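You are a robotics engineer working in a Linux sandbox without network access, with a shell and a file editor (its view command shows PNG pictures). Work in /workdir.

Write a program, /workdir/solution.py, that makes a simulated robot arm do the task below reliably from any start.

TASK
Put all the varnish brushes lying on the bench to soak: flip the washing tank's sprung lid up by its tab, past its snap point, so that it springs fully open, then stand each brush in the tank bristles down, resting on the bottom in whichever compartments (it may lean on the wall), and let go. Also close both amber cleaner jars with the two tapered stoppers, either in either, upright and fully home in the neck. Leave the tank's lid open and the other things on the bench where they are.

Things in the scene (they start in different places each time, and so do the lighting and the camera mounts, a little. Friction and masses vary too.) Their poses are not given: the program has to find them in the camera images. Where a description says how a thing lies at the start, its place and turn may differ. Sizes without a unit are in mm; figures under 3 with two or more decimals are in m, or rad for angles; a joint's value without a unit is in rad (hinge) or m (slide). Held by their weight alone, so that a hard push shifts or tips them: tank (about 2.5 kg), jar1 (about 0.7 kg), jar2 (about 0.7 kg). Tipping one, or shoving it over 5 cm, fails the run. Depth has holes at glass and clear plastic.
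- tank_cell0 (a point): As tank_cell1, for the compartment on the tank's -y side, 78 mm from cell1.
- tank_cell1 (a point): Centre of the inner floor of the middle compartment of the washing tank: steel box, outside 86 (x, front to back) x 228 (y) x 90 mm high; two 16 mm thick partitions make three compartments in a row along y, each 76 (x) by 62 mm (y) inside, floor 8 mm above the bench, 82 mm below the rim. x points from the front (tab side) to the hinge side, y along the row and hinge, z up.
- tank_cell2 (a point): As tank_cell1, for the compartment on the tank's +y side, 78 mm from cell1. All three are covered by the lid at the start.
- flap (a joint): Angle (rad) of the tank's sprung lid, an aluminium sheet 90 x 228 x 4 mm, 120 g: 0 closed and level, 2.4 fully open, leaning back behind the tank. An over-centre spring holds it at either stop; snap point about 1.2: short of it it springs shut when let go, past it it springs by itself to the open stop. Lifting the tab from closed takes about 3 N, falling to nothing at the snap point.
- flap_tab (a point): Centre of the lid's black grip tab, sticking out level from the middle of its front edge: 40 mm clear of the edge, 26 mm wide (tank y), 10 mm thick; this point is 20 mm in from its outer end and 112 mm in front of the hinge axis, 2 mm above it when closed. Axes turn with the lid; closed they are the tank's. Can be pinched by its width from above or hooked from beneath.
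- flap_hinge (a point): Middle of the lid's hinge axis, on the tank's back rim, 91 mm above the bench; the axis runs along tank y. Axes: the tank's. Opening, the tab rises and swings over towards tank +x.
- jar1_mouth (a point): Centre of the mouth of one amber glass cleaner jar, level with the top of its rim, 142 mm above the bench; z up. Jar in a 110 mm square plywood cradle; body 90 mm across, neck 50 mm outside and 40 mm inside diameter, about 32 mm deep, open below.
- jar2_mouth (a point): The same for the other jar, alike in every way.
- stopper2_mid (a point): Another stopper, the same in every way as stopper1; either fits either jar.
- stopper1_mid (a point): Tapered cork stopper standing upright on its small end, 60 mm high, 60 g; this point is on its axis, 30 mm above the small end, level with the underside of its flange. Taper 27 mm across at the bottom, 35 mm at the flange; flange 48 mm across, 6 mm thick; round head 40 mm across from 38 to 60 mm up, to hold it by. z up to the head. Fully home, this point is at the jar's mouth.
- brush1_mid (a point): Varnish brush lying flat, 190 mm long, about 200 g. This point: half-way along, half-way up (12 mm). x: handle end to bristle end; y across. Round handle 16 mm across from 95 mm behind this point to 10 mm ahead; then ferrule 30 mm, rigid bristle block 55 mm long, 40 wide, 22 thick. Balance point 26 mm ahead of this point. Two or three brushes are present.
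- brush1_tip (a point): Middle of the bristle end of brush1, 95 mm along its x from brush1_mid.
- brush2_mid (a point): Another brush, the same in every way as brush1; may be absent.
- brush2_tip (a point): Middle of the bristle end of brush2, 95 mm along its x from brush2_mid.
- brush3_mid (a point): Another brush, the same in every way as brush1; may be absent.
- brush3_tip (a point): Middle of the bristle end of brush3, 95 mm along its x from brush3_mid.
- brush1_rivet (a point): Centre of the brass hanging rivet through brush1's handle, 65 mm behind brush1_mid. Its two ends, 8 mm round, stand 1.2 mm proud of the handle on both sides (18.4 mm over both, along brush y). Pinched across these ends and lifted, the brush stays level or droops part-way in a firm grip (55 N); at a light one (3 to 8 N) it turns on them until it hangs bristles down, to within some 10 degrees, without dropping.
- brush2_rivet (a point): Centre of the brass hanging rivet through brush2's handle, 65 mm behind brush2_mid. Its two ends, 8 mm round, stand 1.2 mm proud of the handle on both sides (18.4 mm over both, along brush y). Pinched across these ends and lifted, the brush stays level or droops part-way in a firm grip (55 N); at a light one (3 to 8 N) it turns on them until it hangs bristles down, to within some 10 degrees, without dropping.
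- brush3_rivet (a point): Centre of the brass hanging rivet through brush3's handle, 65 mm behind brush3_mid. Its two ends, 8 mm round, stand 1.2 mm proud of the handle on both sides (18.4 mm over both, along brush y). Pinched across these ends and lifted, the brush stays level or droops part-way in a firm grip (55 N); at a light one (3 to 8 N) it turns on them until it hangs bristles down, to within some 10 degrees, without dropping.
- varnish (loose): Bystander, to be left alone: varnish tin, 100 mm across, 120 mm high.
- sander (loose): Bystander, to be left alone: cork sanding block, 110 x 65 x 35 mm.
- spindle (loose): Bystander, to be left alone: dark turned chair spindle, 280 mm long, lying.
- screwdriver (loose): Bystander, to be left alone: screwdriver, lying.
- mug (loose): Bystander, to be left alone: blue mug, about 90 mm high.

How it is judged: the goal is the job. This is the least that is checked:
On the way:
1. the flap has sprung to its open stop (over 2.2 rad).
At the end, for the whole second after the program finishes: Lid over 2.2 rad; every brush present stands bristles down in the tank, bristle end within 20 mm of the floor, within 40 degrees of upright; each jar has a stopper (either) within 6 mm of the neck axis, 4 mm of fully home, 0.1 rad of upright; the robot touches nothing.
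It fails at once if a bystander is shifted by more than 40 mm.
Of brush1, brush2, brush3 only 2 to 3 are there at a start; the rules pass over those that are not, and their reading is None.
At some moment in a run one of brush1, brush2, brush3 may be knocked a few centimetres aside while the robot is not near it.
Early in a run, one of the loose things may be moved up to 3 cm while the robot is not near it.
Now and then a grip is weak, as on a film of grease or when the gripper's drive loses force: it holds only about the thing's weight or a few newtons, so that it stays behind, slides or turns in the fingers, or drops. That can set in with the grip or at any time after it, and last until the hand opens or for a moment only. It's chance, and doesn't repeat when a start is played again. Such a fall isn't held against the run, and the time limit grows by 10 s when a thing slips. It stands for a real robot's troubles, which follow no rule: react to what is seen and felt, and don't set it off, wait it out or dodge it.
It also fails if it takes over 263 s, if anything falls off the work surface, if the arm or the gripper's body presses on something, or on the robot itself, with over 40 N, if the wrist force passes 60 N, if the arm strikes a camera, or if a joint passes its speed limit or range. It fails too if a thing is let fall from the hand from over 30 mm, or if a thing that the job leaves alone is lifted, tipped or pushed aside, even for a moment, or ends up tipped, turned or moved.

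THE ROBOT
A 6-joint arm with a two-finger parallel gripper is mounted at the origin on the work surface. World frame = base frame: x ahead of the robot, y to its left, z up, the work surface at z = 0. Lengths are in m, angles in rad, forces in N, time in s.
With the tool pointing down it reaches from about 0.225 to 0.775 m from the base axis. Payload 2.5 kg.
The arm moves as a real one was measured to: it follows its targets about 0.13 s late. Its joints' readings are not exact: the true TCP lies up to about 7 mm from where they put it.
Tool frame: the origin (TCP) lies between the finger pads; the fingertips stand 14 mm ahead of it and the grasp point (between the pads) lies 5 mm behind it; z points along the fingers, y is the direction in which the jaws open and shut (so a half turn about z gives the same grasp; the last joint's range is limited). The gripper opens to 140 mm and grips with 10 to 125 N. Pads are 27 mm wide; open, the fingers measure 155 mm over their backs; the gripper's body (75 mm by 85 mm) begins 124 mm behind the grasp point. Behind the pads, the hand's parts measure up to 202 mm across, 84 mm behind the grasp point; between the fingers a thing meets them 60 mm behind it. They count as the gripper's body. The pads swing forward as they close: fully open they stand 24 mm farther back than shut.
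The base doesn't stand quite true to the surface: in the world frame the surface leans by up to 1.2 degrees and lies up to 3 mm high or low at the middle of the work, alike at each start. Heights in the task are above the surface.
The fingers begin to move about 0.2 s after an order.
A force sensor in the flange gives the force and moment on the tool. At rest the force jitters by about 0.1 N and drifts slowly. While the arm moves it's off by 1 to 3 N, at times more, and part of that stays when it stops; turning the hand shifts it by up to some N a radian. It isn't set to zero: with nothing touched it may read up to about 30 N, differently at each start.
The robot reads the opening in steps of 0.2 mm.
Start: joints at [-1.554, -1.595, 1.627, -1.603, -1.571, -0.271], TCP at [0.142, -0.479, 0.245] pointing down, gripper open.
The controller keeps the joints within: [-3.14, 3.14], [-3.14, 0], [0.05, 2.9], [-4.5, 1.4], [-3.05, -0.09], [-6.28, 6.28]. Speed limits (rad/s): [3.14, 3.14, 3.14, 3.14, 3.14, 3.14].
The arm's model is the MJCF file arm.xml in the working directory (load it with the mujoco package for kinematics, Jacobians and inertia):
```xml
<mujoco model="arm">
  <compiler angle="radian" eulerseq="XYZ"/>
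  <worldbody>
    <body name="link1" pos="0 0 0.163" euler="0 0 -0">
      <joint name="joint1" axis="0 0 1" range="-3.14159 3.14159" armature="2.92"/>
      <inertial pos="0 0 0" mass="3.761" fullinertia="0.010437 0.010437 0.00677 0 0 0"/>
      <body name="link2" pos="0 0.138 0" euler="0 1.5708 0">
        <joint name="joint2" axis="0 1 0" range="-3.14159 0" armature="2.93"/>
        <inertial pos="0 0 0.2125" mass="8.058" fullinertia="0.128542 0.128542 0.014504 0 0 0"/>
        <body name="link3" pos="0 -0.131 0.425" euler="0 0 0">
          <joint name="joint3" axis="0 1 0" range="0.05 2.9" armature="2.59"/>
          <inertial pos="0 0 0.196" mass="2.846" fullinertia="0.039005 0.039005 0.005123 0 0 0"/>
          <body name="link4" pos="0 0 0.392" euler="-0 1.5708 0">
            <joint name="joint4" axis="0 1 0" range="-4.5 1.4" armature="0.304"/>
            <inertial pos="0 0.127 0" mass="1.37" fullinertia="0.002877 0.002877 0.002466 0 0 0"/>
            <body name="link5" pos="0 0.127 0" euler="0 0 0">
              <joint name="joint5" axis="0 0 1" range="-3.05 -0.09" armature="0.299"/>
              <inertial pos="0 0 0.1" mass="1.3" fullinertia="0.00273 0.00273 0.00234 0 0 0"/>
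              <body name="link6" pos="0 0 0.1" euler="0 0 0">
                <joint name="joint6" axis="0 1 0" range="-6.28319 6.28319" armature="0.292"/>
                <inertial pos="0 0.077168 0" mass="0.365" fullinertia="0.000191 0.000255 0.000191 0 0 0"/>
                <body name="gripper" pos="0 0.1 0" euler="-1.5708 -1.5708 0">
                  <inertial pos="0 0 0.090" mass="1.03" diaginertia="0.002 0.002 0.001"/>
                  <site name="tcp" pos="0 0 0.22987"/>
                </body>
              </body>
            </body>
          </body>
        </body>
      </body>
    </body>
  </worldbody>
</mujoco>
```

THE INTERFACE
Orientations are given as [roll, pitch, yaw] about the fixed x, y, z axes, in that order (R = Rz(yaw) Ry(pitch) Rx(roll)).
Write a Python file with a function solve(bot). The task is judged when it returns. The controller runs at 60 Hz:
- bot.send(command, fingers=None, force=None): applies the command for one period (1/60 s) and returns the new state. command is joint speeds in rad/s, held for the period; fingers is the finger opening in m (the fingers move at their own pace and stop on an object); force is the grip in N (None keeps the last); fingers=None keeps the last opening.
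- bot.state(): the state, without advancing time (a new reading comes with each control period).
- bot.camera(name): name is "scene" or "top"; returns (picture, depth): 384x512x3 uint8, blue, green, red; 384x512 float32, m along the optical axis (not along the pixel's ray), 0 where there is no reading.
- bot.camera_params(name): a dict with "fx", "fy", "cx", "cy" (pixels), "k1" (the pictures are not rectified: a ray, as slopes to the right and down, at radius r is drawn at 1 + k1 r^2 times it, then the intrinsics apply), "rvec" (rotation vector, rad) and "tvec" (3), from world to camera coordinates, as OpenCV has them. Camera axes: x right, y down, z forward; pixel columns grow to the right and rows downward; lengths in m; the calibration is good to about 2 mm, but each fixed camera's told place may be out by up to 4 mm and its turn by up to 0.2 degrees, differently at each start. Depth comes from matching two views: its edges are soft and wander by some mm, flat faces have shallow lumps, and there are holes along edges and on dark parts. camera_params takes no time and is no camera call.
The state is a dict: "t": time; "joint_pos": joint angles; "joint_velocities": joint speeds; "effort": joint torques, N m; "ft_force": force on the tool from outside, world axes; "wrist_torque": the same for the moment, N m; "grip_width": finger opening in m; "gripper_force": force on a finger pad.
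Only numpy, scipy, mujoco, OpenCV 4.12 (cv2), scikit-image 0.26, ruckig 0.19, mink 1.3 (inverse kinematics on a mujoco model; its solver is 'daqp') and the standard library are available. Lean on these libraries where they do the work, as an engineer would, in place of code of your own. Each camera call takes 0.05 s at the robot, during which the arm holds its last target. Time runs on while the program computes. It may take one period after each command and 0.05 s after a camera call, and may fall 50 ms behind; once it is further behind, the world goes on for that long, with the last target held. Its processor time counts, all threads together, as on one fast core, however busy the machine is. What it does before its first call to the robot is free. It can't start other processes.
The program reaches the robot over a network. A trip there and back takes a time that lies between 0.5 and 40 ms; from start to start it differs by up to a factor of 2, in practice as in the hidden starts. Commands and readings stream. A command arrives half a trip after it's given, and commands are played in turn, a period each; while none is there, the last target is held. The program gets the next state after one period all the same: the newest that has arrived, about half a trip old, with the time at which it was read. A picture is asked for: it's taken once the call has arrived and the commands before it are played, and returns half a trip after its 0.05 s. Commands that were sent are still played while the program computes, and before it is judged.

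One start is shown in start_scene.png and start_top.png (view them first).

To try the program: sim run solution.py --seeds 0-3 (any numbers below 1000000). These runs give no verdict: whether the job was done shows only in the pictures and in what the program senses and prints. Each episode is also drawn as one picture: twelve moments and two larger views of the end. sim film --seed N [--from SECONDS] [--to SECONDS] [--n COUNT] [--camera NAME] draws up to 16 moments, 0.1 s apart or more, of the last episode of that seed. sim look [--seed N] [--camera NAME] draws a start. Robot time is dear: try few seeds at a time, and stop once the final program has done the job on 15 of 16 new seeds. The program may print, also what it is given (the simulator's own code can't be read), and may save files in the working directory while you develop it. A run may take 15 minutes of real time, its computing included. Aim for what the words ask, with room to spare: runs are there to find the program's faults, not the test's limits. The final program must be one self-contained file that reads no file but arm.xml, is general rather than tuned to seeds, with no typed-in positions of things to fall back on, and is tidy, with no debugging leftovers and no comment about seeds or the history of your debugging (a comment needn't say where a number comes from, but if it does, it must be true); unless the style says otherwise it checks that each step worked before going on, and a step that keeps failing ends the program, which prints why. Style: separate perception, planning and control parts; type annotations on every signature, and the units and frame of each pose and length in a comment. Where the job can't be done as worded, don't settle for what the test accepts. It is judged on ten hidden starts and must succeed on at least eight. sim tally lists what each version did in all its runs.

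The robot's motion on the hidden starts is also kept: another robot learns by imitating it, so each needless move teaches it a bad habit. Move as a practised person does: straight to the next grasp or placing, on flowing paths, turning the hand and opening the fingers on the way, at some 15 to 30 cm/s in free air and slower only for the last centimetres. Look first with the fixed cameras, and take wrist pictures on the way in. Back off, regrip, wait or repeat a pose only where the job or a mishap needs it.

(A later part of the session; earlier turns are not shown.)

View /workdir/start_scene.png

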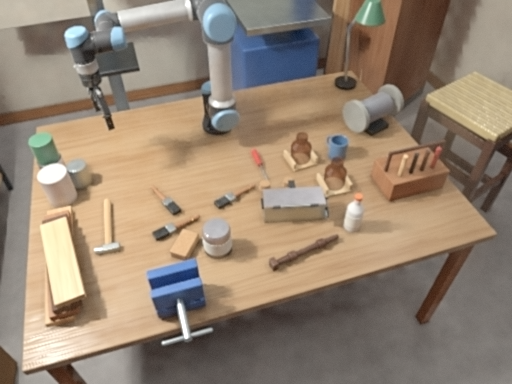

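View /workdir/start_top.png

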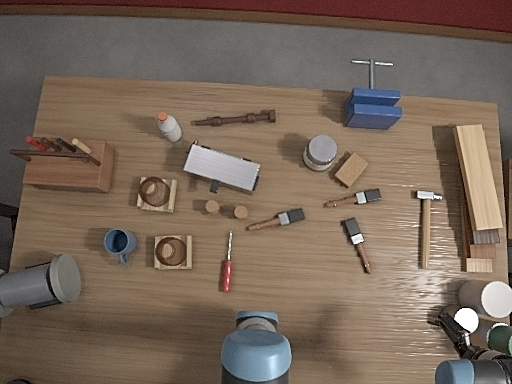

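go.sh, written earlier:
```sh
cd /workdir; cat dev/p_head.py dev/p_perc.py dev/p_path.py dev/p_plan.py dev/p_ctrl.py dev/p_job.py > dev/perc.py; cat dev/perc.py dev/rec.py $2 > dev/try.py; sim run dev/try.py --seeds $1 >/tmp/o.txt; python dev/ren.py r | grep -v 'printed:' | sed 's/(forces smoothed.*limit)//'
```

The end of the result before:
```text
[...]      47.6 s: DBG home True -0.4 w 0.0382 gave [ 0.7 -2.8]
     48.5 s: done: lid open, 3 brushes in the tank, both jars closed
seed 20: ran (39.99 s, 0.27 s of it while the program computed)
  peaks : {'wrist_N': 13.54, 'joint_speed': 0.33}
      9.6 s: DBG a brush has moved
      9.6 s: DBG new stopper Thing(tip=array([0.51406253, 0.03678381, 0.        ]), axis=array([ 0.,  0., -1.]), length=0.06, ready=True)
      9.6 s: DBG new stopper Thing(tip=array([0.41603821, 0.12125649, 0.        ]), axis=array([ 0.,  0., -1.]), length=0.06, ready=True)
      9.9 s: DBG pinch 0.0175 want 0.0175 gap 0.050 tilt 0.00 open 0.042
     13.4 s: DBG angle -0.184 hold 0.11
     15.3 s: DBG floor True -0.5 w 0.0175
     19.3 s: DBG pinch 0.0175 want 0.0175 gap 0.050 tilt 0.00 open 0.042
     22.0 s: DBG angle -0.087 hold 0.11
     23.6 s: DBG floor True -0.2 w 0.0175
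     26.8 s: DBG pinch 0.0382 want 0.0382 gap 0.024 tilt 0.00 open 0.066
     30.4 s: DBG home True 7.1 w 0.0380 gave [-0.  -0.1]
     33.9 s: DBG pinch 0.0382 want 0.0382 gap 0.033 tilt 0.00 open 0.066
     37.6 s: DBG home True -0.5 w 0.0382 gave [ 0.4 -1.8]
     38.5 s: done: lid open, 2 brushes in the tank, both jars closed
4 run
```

```bash
cd /workdir; cat > dev/inj_drop.py <<'E'

_send=_Rec.send
def _s(s,c,f=None,F=None):
    if not hasattr(s,'todo'):
        rng=np.random.default_rng(int(abs(s.b.camera_params('top')['tvec'][0])*1e8));s.todo={'b':rng.integers(85,165),'s':rng.integers(50,125)};s.n=0;s.open=0
    st=s.b.state();w=st['grip_width']
    s.n=s.n+1 if f==0 and st['gripper_force']>5 else 0
    k='b' if w<.02 else 's' if w>.035 else None
    if k in s.todo and s.n>=s.todo[k]: del s.todo[k];s.open=8;s.w=w+.004;print('INJECT drop',k,round(st['t'],1))
    if s.open: s.open-=1;f=s.w
    return _send(s,c,f,F)
_Rec.send=_s
E
cat > dev/inj_rim.py <<'E'

_seat=Job.seat_in_jar
def _st(self,plan,k):
    a=np.random.default_rng(int(self.jars[k][0]*1e7)).uniform(0,6.28);e=.011*heading(a);print('INJECT jar error',heading(a).round(2));self.jars[k]=self.jars[k]+e
    _seat(self,plan,k);self.jars[k]=self.jars[k]-e
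Job.seat_in_jar=_st
_ha=hang_angle;_n=[0]
def hang_angle(v,p):
    _n[0]+=1;a=_ha(v,p);return a+.26 if _n[0]==1 else a
E
bash dev/go.sh 5-6 dev/inj_rim.py | grep -v -e drawn -e 'new stopper'; bash dev/go.sh 30-35 dev/inj_drop.py | grep -v -e drawn -e 'new stopper.*ready=True' -e angle
```

```text
seed 5: ran (61.82 s, 0.25 s of it while the program computed)
  peaks : {'wrist_N': 22.85, 'joint_speed': 0.3}
     10.1 s: DBG pinch 0.0175 want 0.0175 gap 0.050 tilt 0.00 open 0.042
     14.1 s: DBG angle 0.143 hold 0.11
     14.9 s: DBG floor True 75.1 w 0.0175
     14.9 s: the brush met the rim
     15.4 s: DBG angle -0.184 hold 0.27
     17.4 s: DBG floor True -3.7 w 0.0175
     21.6 s: DBG pinch 0.0175 want 0.0175 gap 0.031 tilt -0.00 open 0.042
     24.6 s: DBG angle -0.138 hold -0.11
     26.4 s: DBG floor True -0.7 w 0.0175
     30.7 s: DBG pinch 0.0175 want 0.0175 gap 0.039 tilt -0.00 open 0.042
     33.8 s: DBG angle -0.004 hold -0.11
     35.4 s: DBG floor True -0.6 w 0.0175
     38.5 s: DBG pinch 0.0382 want 0.0382 gap 0.019 tilt 0.00 open 0.066
    INJECT jar error [-1.   -0.03  0.  ]
     41.6 s: DBG home True 28.5 w 0.0382 gave [-0. -0.]
    DBG contact [ 0.53 -0.3   4.03 -0.09 -0.21  0.01] [1.7 7.5 0. ]
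     42.1 s: the stopper met the rim
     42.1 s: DBG side [0.22 0.98 0.  ]
     43.1 s: DBG home True 28.4 w 0.0382 gave [0. 0.]
    DBG contact [ 1.36  1.05  3.88  0.51 -0.28 -0.04] [-61.7  28.4   0. ]
     43.6 s: the stopper met the rim
     43.6 s: DBG side [-0.91  0.42  0.  ]
     44.6 s: DBG home True 27.7 w 0.0382 gave [0.1 0. ]
    DBG contact [ 0.67  1.12  5.77  0.34 -0.16 -0.02] [-17.1 -15.5   0. ]
     45.1 s: the stopper met the rim
     45.1 s: DBG side [-0.74 -0.67  0.  ]
     47.0 s: DBG home True -1.3 w 0.0382 gave [0.9 2.3]
     50.4 s: DBG pinch 0.0382 want 0.0382 gap 0.050 tilt 0.00 open 0.066
    INJECT jar error [-0.02 -1.    0.  ]
     53.4 s: DBG home True 28.6 w 0.0382 gave [0. 0.]
    DBG contact [ 0.15  0.79  5.25  0.36  0.07 -0.01] [-25.6  10.3   0. ]
     53.9 s: the stopper met the rim
     53.9 s: DBG side [-0.93  0.37  0.  ]
     54.9 s: DBG home True 28.7 w 0.0382 gave [0.1 0. ]
    DBG contact [-0.26  0.25  5.4   0.26  0.21 -0.  ] [-20.9  31.1   0. ]
     55.4 s: the stopper met the rim
     55.4 s: DBG side [-0.56  0.83  0.  ]
     56.4 s: DBG home True 28.6 w 0.0382 gave [0. 0.]
    DBG contact [-0.82 -1.5   8.3  -0.31  0.41 -0.  ] [-12.2  32.2   0. ]
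     56.8 s: the stopper met the rim
     56.8 s: DBG side [-0.36  0.93  0.  ]
     57.8 s: DBG home True 28.8 w 0.0382 gave [ 0. -0.]
    DBG contact [-0.47 -0.65  5.06 -0.19  0.16  0.  ] [ 4.4 12.5  0. ]
     58.3 s: the stopper met the rim
     58.3 s: DBG side [0.33 0.94 0.  ]
     59.3 s: DBG home True 28.8 w 0.0382 gave [0. 0.]
    DBG contact [-0.24 -1.82  5.57 -0.52  0.13  0.02] [-6.4 32.2  0. ]
     59.8 s: the stopper met the rim
     59.8 s: DBG side [-0.2   0.98  0.  ]
    Gave up: a stopper does not go into its jar
seed 6: ran (50.68 s, 0.16 s of it while the program computed)
  peaks : {'wrist_N': 20.03, 'joint_speed': 0.34}
      9.7 s: DBG pinch 0.0175 want 0.0175 gap 0.034 tilt -0.00 open 0.042
     13.6 s: DBG angle 0.319 hold -0.11
     14.7 s: DBG floor True 76.4 w 0.0175
     14.7 s: the brush met the rim
     15.2 s: DBG angle -0.146 hold 0.26
     17.2 s: DBG floor True -3.1 w 0.0175
     22.3 s: DBG pinch 0.0175 want 0.0175 gap 0.042 tilt 0.00 open 0.042
     26.2 s: DBG angle -0.183 hold 0.11
     28.0 s: DBG floor True -0.6 w 0.0175
     31.8 s: DBG pinch 0.0175 want 0.0175 gap 0.008 tilt 0.00 open 0.042
     34.4 s: DBG angle -0.114 hold 0.11
     36.0 s: DBG floor True 1.1 w 0.0175
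     39.3 s: DBG pinch 0.0382 want 0.0382 gap 0.033 tilt 0.00 open 0.066
    INJECT jar error [-0.24 -0.97  0.  ]
     42.3 s: DBG home True 31.2 w 0.0382 gave [0.1 0. ]
    DBG contact [ 0.53  0.42  4.04  0.28 -0.11  0.02] [-22.8  28.9   0. ]
     42.8 s: the stopper met the rim
     42.8 s: DBG side [-0.62  0.78  0.  ]
     43.8 s: DBG home True 31.9 w 0.0382 gave [0.  0.1]
    DBG contact [0.14 1.76 5.02 0.79 0.03 0.02] [-16.6  22.    0. ]
     44.2 s: the stopper met the rim
     44.2 s: DBG side [-0.6  0.8  0. ]
     45.2 s: DBG home True 31.8 w 0.0382 gave [0. 0.]
    DBG contact [-0.43  1.11  6.83  0.45  0.27  0.03] [-15.6   3.9   0. ]
     45.7 s: the stopper met the rim
     45.7 s: DBG side [-0.97  0.24  0.  ]
     46.7 s: DBG home True 31.7 w 0.0382 gave [0. 0.]
    DBG contact [-0.08 -1.38  5.06 -0.25  0.16  0.03] [-25.5  55.4   0. ]
     47.2 s: the stopper met the rim
     47.2 s: DBG side [-0.42  0.91  0.  ]
     48.2 s: DBG home True 31.4 w 0.0382 gave [-0.  0.]
    DBG contact [-0.85 -0.22  5.91 -0.47  0.18 -0.03] [ 23.7 -64.5   0. ]
     48.7 s: the stopper met the rim
     48.7 s: DBG side [ 0.35 -0.94  0.  ]
    Gave up: a stopper does not go into its jar
2 run

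seed 30: ran (32.96 s, 2.06 s of it while the program computed)
  peaks : {'wrist_N': 7.32, 'joint_speed': 0.34}
      6.1 s: DBG jar moved [-19.5  20.7   0. ]
      9.3 s: DBG pinch 0.0175 want 0.0175 gap 0.050 tilt 0.00 open 0.042
    INJECT drop b 11.0
     12.1 s: it slipped out of the fingers
     13.8 s: DBG a brush has moved
     13.8 s: DBG new stopper Thing(tip=array([0.49951912, 0.01676371, 0.024     ]), axis=array([-0.40921976, -0.91243586,  0.        ]), length=0.06, ready=False)
     14.2 s: DBG new stopper Thing(tip=array([0.49794892, 0.00867092, 0.024     ]), axis=array([-0.35762154, -0.9338666 ,  0.        ]), length=0.06, ready=False)
     14.7 s: DBG new stopper Thing(tip=array([0.50001911, 0.01518819, 0.024     ]), axis=array([-0.34744857, -0.93769904,  0.        ]), length=0.06, ready=False)
     18.4 s: DBG pinch 0.0175 want 0.0175 gap 0.013 tilt 0.00 open 0.042
     23.5 s: DBG floor True -0.7 w 0.0175
     23.8 s: there is no room to take a brush
     26.0 s: DBG new stopper Thing(tip=array([0.4992482 , 0.01689512, 0.024     ]), axis=array([-0.43370338, -0.9010557 ,  0.        ]), length=0.06, ready=False)
     26.5 s: there is no room to take a brush
     28.0 s: DBG new stopper Thing(tip=array([0.49922765, 0.01622226, 0.024     ]), axis=array([-0.43977558, -0.8981077 ,  0.        ]), length=0.06, ready=False)
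     28.4 s: there is no room to take a brush
     29.6 s: DBG new stopper Thing(tip=array([0.49973806, 0.01297473, 0.024     ]), axis=array([-0.36426995, -0.9312934 ,  0.        ]), length=0.06, ready=False)
     30.0 s: there is no room to take a brush
     30.0 s: DBG new stopper Thing(tip=array([0.49937238, 0.01349344, 0.024     ]), axis=array([-0.37889204, -0.92544088,  0.        ]), length=0.06, ready=False)
     30.7 s: there is no room to take a brush
     30.7 s: DBG new stopper Thing(tip=array([0.49960046, 0.01308452, 0.024     ]), axis=array([-0.36426995, -0.9312934 ,  0.        ]), length=0.06, ready=False)
    Gave up: there is no room to take a brush
seed 31: ran (72.93 s, 0.63 s of it while the program computed)
  peaks : {'wrist_N': 7.85, 'joint_speed': 0.68}
      9.6 s: DBG pinch 0.0175 want 0.0175 gap 0.043 tilt 0.00 open 0.042
    INJECT drop b 12.0
     12.8 s: it slipped out of the fingers
     14.6 s: DBG stray Thing(tip=array([0.67322069, 0.08602463, 0.1232453 ]), axis=array([0.31155002, 0.94381598, 0.11021787]), length=0.19, ready=True)
     14.6 s: DBG stray Thing(tip=array([0.68371817, 0.07614134, 0.12487375]), axis=array([0.40461157, 0.90594587, 0.12470592]), length=0.19, ready=True)
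     17.9 s: DBG pinch 0.0172 want 0.0175 gap 0.019 tilt 0.00 open 0.042
     18.6 s: the brush slid off its rivet
     21.4 s: DBG floor True 95.2 w 0.0155
     21.4 s: the brush met the rim
     22.5 s: DBG floor True 96.8 w 0.0155
     22.5 s: the brush met the rim
     28.6 s: DBG floor True 96.1 w 0.0155
     28.6 s: the brush met the rim
     29.7 s: DBG floor True 95.9 w 0.0155
     29.7 s: the brush met the rim
     38.1 s: DBG floor True 1.7 w 0.0155
     42.5 s: DBG a brush has moved
     42.8 s: DBG pinch 0.0175 want 0.0175 gap 0.022 tilt -0.00 open 0.042
     47.7 s: DBG floor True -0.4 w 0.0175
     51.9 s: DBG pinch 0.0175 want 0.0175 gap 0.050 tilt 0.00 open 0.042
     56.5 s: DBG floor True -0.4 w 0.0175
     59.7 s: DBG pinch 0.0382 want 0.0382 gap 0.031 tilt 0.00 open 0.066
    INJECT drop s 61.8
     62.5 s: it slipped out of the fingers
     66.8 s: DBG pinch 0.0382 want 0.0382 gap 0.029 tilt 0.00 open 0.066
     70.5 s: DBG home True -0.5 w 0.0382 gave [-0. -0.]
     71.4 s: done: lid open, 3 brushes in the tank, both jars closed
seed 32: ran (87.08 s, 2.77 s of it while the program computed)
  peaks : {'wrist_N': 53.35, 'joint_speed': 0.4}
      8.8 s: DBG tank moved [2.8 2.9 0. ] -0.013
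      9.2 s: DBG pinch 0.0175 want 0.0175 gap 0.025 tilt -0.00 open 0.042
    INJECT drop b 11.5
     12.5 s: it slipped out of the fingers
     15.7 s: DBG stray Thing(tip=array([0.67670612, 0.30715523, 0.03453453]), axis=array([ 0.13474355, -0.98333065,  0.12208611]), length=0.19, ready=False)
     15.7 s: DBG stray Thing(tip=array([0.68083499, 0.30713976, 0.03264651]), axis=array([ 0.14195672, -0.98488189,  0.09927713]), length=0.19, ready=False)
     18.7 s: DBG pinch 0.0175 want 0.0175 gap 0.050 tilt -0.00 open 0.042
     24.1 s: DBG floor True -0.3 w 0.0175
     24.4 s: DBG a brush has moved
     28.2 s: DBG pinch 0.0119 want 0.015 gap 0.011 tilt -0.00 open 0.042
     32.8 s: DBG a brush has moved
     32.8 s: DBG stray Thing(tip=array([0.67990377, 0.3071332 , 0.03556607]), axis=array([ 0.13280314, -0.98298599,  0.12689315]), length=0.19, ready=False)
     32.8 s: DBG stray Thing(tip=array([0.67918098, 0.3071254 , 0.03590853]), axis=array([ 0.16869166, -0.97833603,  0.12000721]), length=0.19, ready=False)
     36.2 s: DBG pinch 0.0175 want 0.0175 gap 0.050 tilt -0.00 open 0.042
     40.8 s: DBG floor True 2.6 w 0.0175
     41.0 s: a brush is not to be seen
     43.0 s: DBG stray Thing(tip=array([0.68080755, 0.30753959, 0.03251167]), axis=array([ 0.13799634, -0.98416139,  0.11128054]), length=0.19, ready=False)
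     43.0 s: DBG stray Thing(tip=array([0.67225907, 0.30600655, 0.04017477]), axis=array([ 0.09339244, -0.98471228,  0.14703596]), length=0.19, ready=False)
     43.0 s: there is no room to take a brush
     45.4 s: DBG stray Thing(tip=array([0.68436779, 0.30749532, 0.03245143]), axis=array([ 0.13978408, -0.98459957,  0.1049957 ]), length=0.19, ready=False)
     45.4 s: DBG stray Thing(tip=array([0.68914743, 0.30848569, 0.03504736]), axis=array([ 0.19728214, -0.97157475,  0.13085207]), length=0.19, ready=False)
     51.3 s: DBG pinch 0.0119 want 0.015 gap 0.043 tilt 0.00 open 0.042
     60.0 s: DBG stray Thing(tip=array([ 0.37443828, -0.15197182,  0.03513163]), axis=array([-0.90241655,  0.41579448,  0.1129572 ]), length=0.19, ready=False)
     60.0 s: DBG stray Thing(tip=array([ 0.37902537, -0.14029645,  0.03638506]), axis=array([-0.86980703,  0.4765365 ,  0.12786202]), length=0.19, ready=False)
     62.7 s: the brush has moved
     64.5 s: DBG stray Thing(tip=array([ 0.3743546 , -0.15243376,  0.03110763]), axis=array([-0.90568418,  0.41436084,  0.08967304]), length=0.19, ready=False)
     64.5 s: DBG stray Thing(tip=array([ 0.37909131, -0.14686365,  0.03012759]), axis=array([-0.89092799,  0.44504673,  0.09044737]), length=0.19, ready=False)
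     68.0 s: DBG pinch 0.0122 want 0.015 gap 0.007 tilt 0.75 open 0.042
     71.6 s: DBG floor True 77.7 w 0.0122
     71.6 s: the brush met the rim
     73.0 s: DBG floor True 75.2 w 0.0122
     73.0 s: the brush met the rim
     78.6 s: DBG floor True 76.8 w 0.0141
     78.6 s: the brush met the rim
     79.7 s: DBG floor True 74.8 w 0.0141
     79.7 s: the brush met the rim
     85.2 s: DBG floor True 72.9 w 0.0141
     85.2 s: the brush met the rim
    Gave up: a brush does not go into the tank
seed 33: ran (62.0 s, 0.71 s of it while the program computed)
  peaks : {'wrist_N': 8.43, 'joint_speed': 0.41}
      9.7 s: DBG pinch 0.0175 want 0.0175 gap 0.041 tilt 0.00 open 0.042
    INJECT drop b 12.3
     13.1 s: it slipped out of the fingers
     14.9 s: DBG stray Thing(tip=array([0.60796588, 0.05554931, 0.11872516]), axis=array([-0.27276434,  0.9506502 ,  0.14786416]), length=0.19, ready=True)
     14.9 s: DBG stray Thing(tip=array([0.59996164, 0.05341029, 0.12079875]), axis=array([-0.34013894,  0.92553127,  0.16642529]), length=0.19, ready=True)
     17.2 s: the brush has moved
     19.0 s: DBG stray Thing(tip=array([0.60605888, 0.05552694, 0.11745303]), axis=array([-0.26329747,  0.9517883 ,  0.15739591]), length=0.19, ready=True)
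     19.0 s: DBG stray Thing(tip=array([0.6081089 , 0.05453334, 0.11738506]), axis=array([-0.25413286,  0.95548682,  0.14987138]), length=0.19, ready=True)
     22.5 s: DBG pinch 0.0175 want 0.0175 gap 0.005 tilt -0.00 open 0.042
     27.1 s: DBG floor True -1.8 w 0.0175
     31.6 s: DBG pinch 0.0175 want 0.0175 gap 0.010 tilt 0.00 open 0.042
     36.6 s: DBG floor True -0.5 w 0.0175
     40.7 s: DBG pinch 0.0175 want 0.0175 gap 0.050 tilt 0.00 open 0.042
     45.4 s: DBG floor True -0.3 w 0.0175
     48.7 s: DBG pinch 0.0382 want 0.0382 gap 0.022 tilt 0.00 open 0.066
    INJECT drop s 50.7
     51.1 s: DBG home False 45.2 w 0.0157 gave [0. 0.]
     51.5 s: it slipped out of the fingers
     55.6 s: DBG pinch 0.0382 want 0.0382 gap 0.016 tilt 0.00 open 0.066
     59.6 s: DBG home True -0.2 w 0.0382 gave [-0. -0.]
     60.5 s: done: lid open, 3 brushes in the tank, both jars closed
seed 34: ran (66.38 s, 0.7 s of it while the program computed)
  peaks : {'wrist_N': 8.9, 'joint_speed': 0.46}
      9.4 s: DBG a brush has moved
      9.8 s: DBG pinch 0.0175 want 0.0175 gap 0.050 tilt -0.00 open 0.042
    INJECT drop b 11.8
     12.8 s: it slipped out of the fingers
     14.5 s: DBG a brush has moved
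     17.5 s: DBG pinch 0.0175 want 0.0175 gap 0.029 tilt -0.00 open 0.042
     22.2 s: DBG floor True -0.2 w 0.0175
     26.2 s: DBG pinch 0.0175 want 0.0175 gap 0.036 tilt 0.00 open 0.042
     30.6 s: DBG floor True -0.2 w 0.0175
     34.6 s: DBG pinch 0.0175 want 0.0175 gap 0.019 tilt 0.00 open 0.042
     39.0 s: DBG floor True -0.5 w 0.0175
     42.2 s: DBG pinch 0.0382 want 0.0382 gap 0.020 tilt 0.00 open 0.066
    INJECT drop s 43.7
     44.6 s: it slipped out of the fingers
     47.7 s: DBG new stopper Thing(tip=array([0.35037486, 0.11107889, 0.024     ]), axis=array([-0.69288159,  0.72105138,  0.        ]), length=0.06, ready=False)
     51.6 s: DBG pinch 0.0382 want 0.0382 gap 0.050 tilt 0.00 open 0.066
     55.4 s: DBG home True -0.5 w 0.0382 gave [ 0. -0.]
     59.7 s: DBG pinch 0.0380 want 0.0382 gap 0.050 tilt -0.75 open 0.066
     64.0 s: DBG home True 4.3 w 0.0380 gave [2.  0.9]
     64.9 s: done: lid open, 3 brushes in the tank, both jars closed
seed 35: ran (31.78 s, 1.28 s of it while the program computed)
  peaks : {'wrist_N': 7.48, 'joint_speed': 0.31}
     10.2 s: DBG pinch 0.0175 want 0.0175 gap 0.021 tilt -0.00 open 0.042
    INJECT drop b 12.2
     13.2 s: it slipped out of the fingers
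     14.8 s: DBG stray Thing(tip=array([0.60146719, 0.10394758, 0.03613147]), axis=array([ 0.27858737, -0.951817  ,  0.12819314]), length=0.19, ready=False)
     14.8 s: DBG stray Thing(tip=array([0.60111575, 0.10459583, 0.03538909]), axis=array([ 0.31509472, -0.94207143,  0.11496406]), length=0.19, ready=False)
     18.3 s: DBG pinch 0.0175 want 0.0175 gap 0.045 tilt 0.00 open 0.042
     24.1 s: DBG floor True -0.8 w 0.0175
     24.4 s: a brush is not to be seen
     26.6 s: DBG stray Thing(tip=array([0.6004316 , 0.10392515, 0.03338477]), axis=array([ 0.2841217 , -0.95279768,  0.10701141]), length=0.19, ready=False)
     26.6 s: DBG stray Thing(tip=array([0.60084358, 0.10125024, 0.03674299]), axis=array([ 0.31248972, -0.94159319,  0.12550873]), length=0.19, ready=False)
     26.6 s: there is no room to take a brush
     28.1 s: DBG stray Thing(tip=array([0.60450855, 0.10484964, 0.03504007]), axis=array([ 0.31328781, -0.94193605,  0.12086037]), length=0.19, ready=False)
     28.1 s: DBG stray Thing(tip=array([0.59839558, 0.10387116, 0.03487868]), axis=array([ 0.28083614, -0.95214525,  0.12062535]), length=0.19, ready=False)
     28.1 s: there is no room to take a brush
     29.7 s: DBG stray Thing(tip=array([0.60474826, 0.10497008, 0.03388028]), axis=array([ 0.31387852, -0.94202891,  0.11858251]), length=0.19, ready=False)
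     29.7 s: DBG stray Thing(tip=array([0.60540911, 0.10498698, 0.03115213]), axis=array([ 0.32035286, -0.94271067,  0.09311619]), length=0.19, ready=False)
     29.7 s: there is no room to take a brush
     29.7 s: DBG stray Thing(tip=array([0.60386063, 0.10213543, 0.03431495]), axis=array([ 0.30769913, -0.94619157,  0.10021355]), length=0.19, ready=False)
     29.7 s: DBG stray Thing(tip=array([0.60081375, 0.10131666, 0.03676647]), axis=array([ 0.31131358, -0.94136643,  0.13005036]), length=0.19, ready=False)
     29.7 s: there is no room to take a brush
     29.7 s: DBG stray Thing(tip=array([0.60155438, 0.10054021, 0.03606766]), axis=array([ 0.28011812, -0.9521028 ,  0.12261358]), length=0.19, ready=False)
    Gave up: there is no room to take a brush
6 run
```

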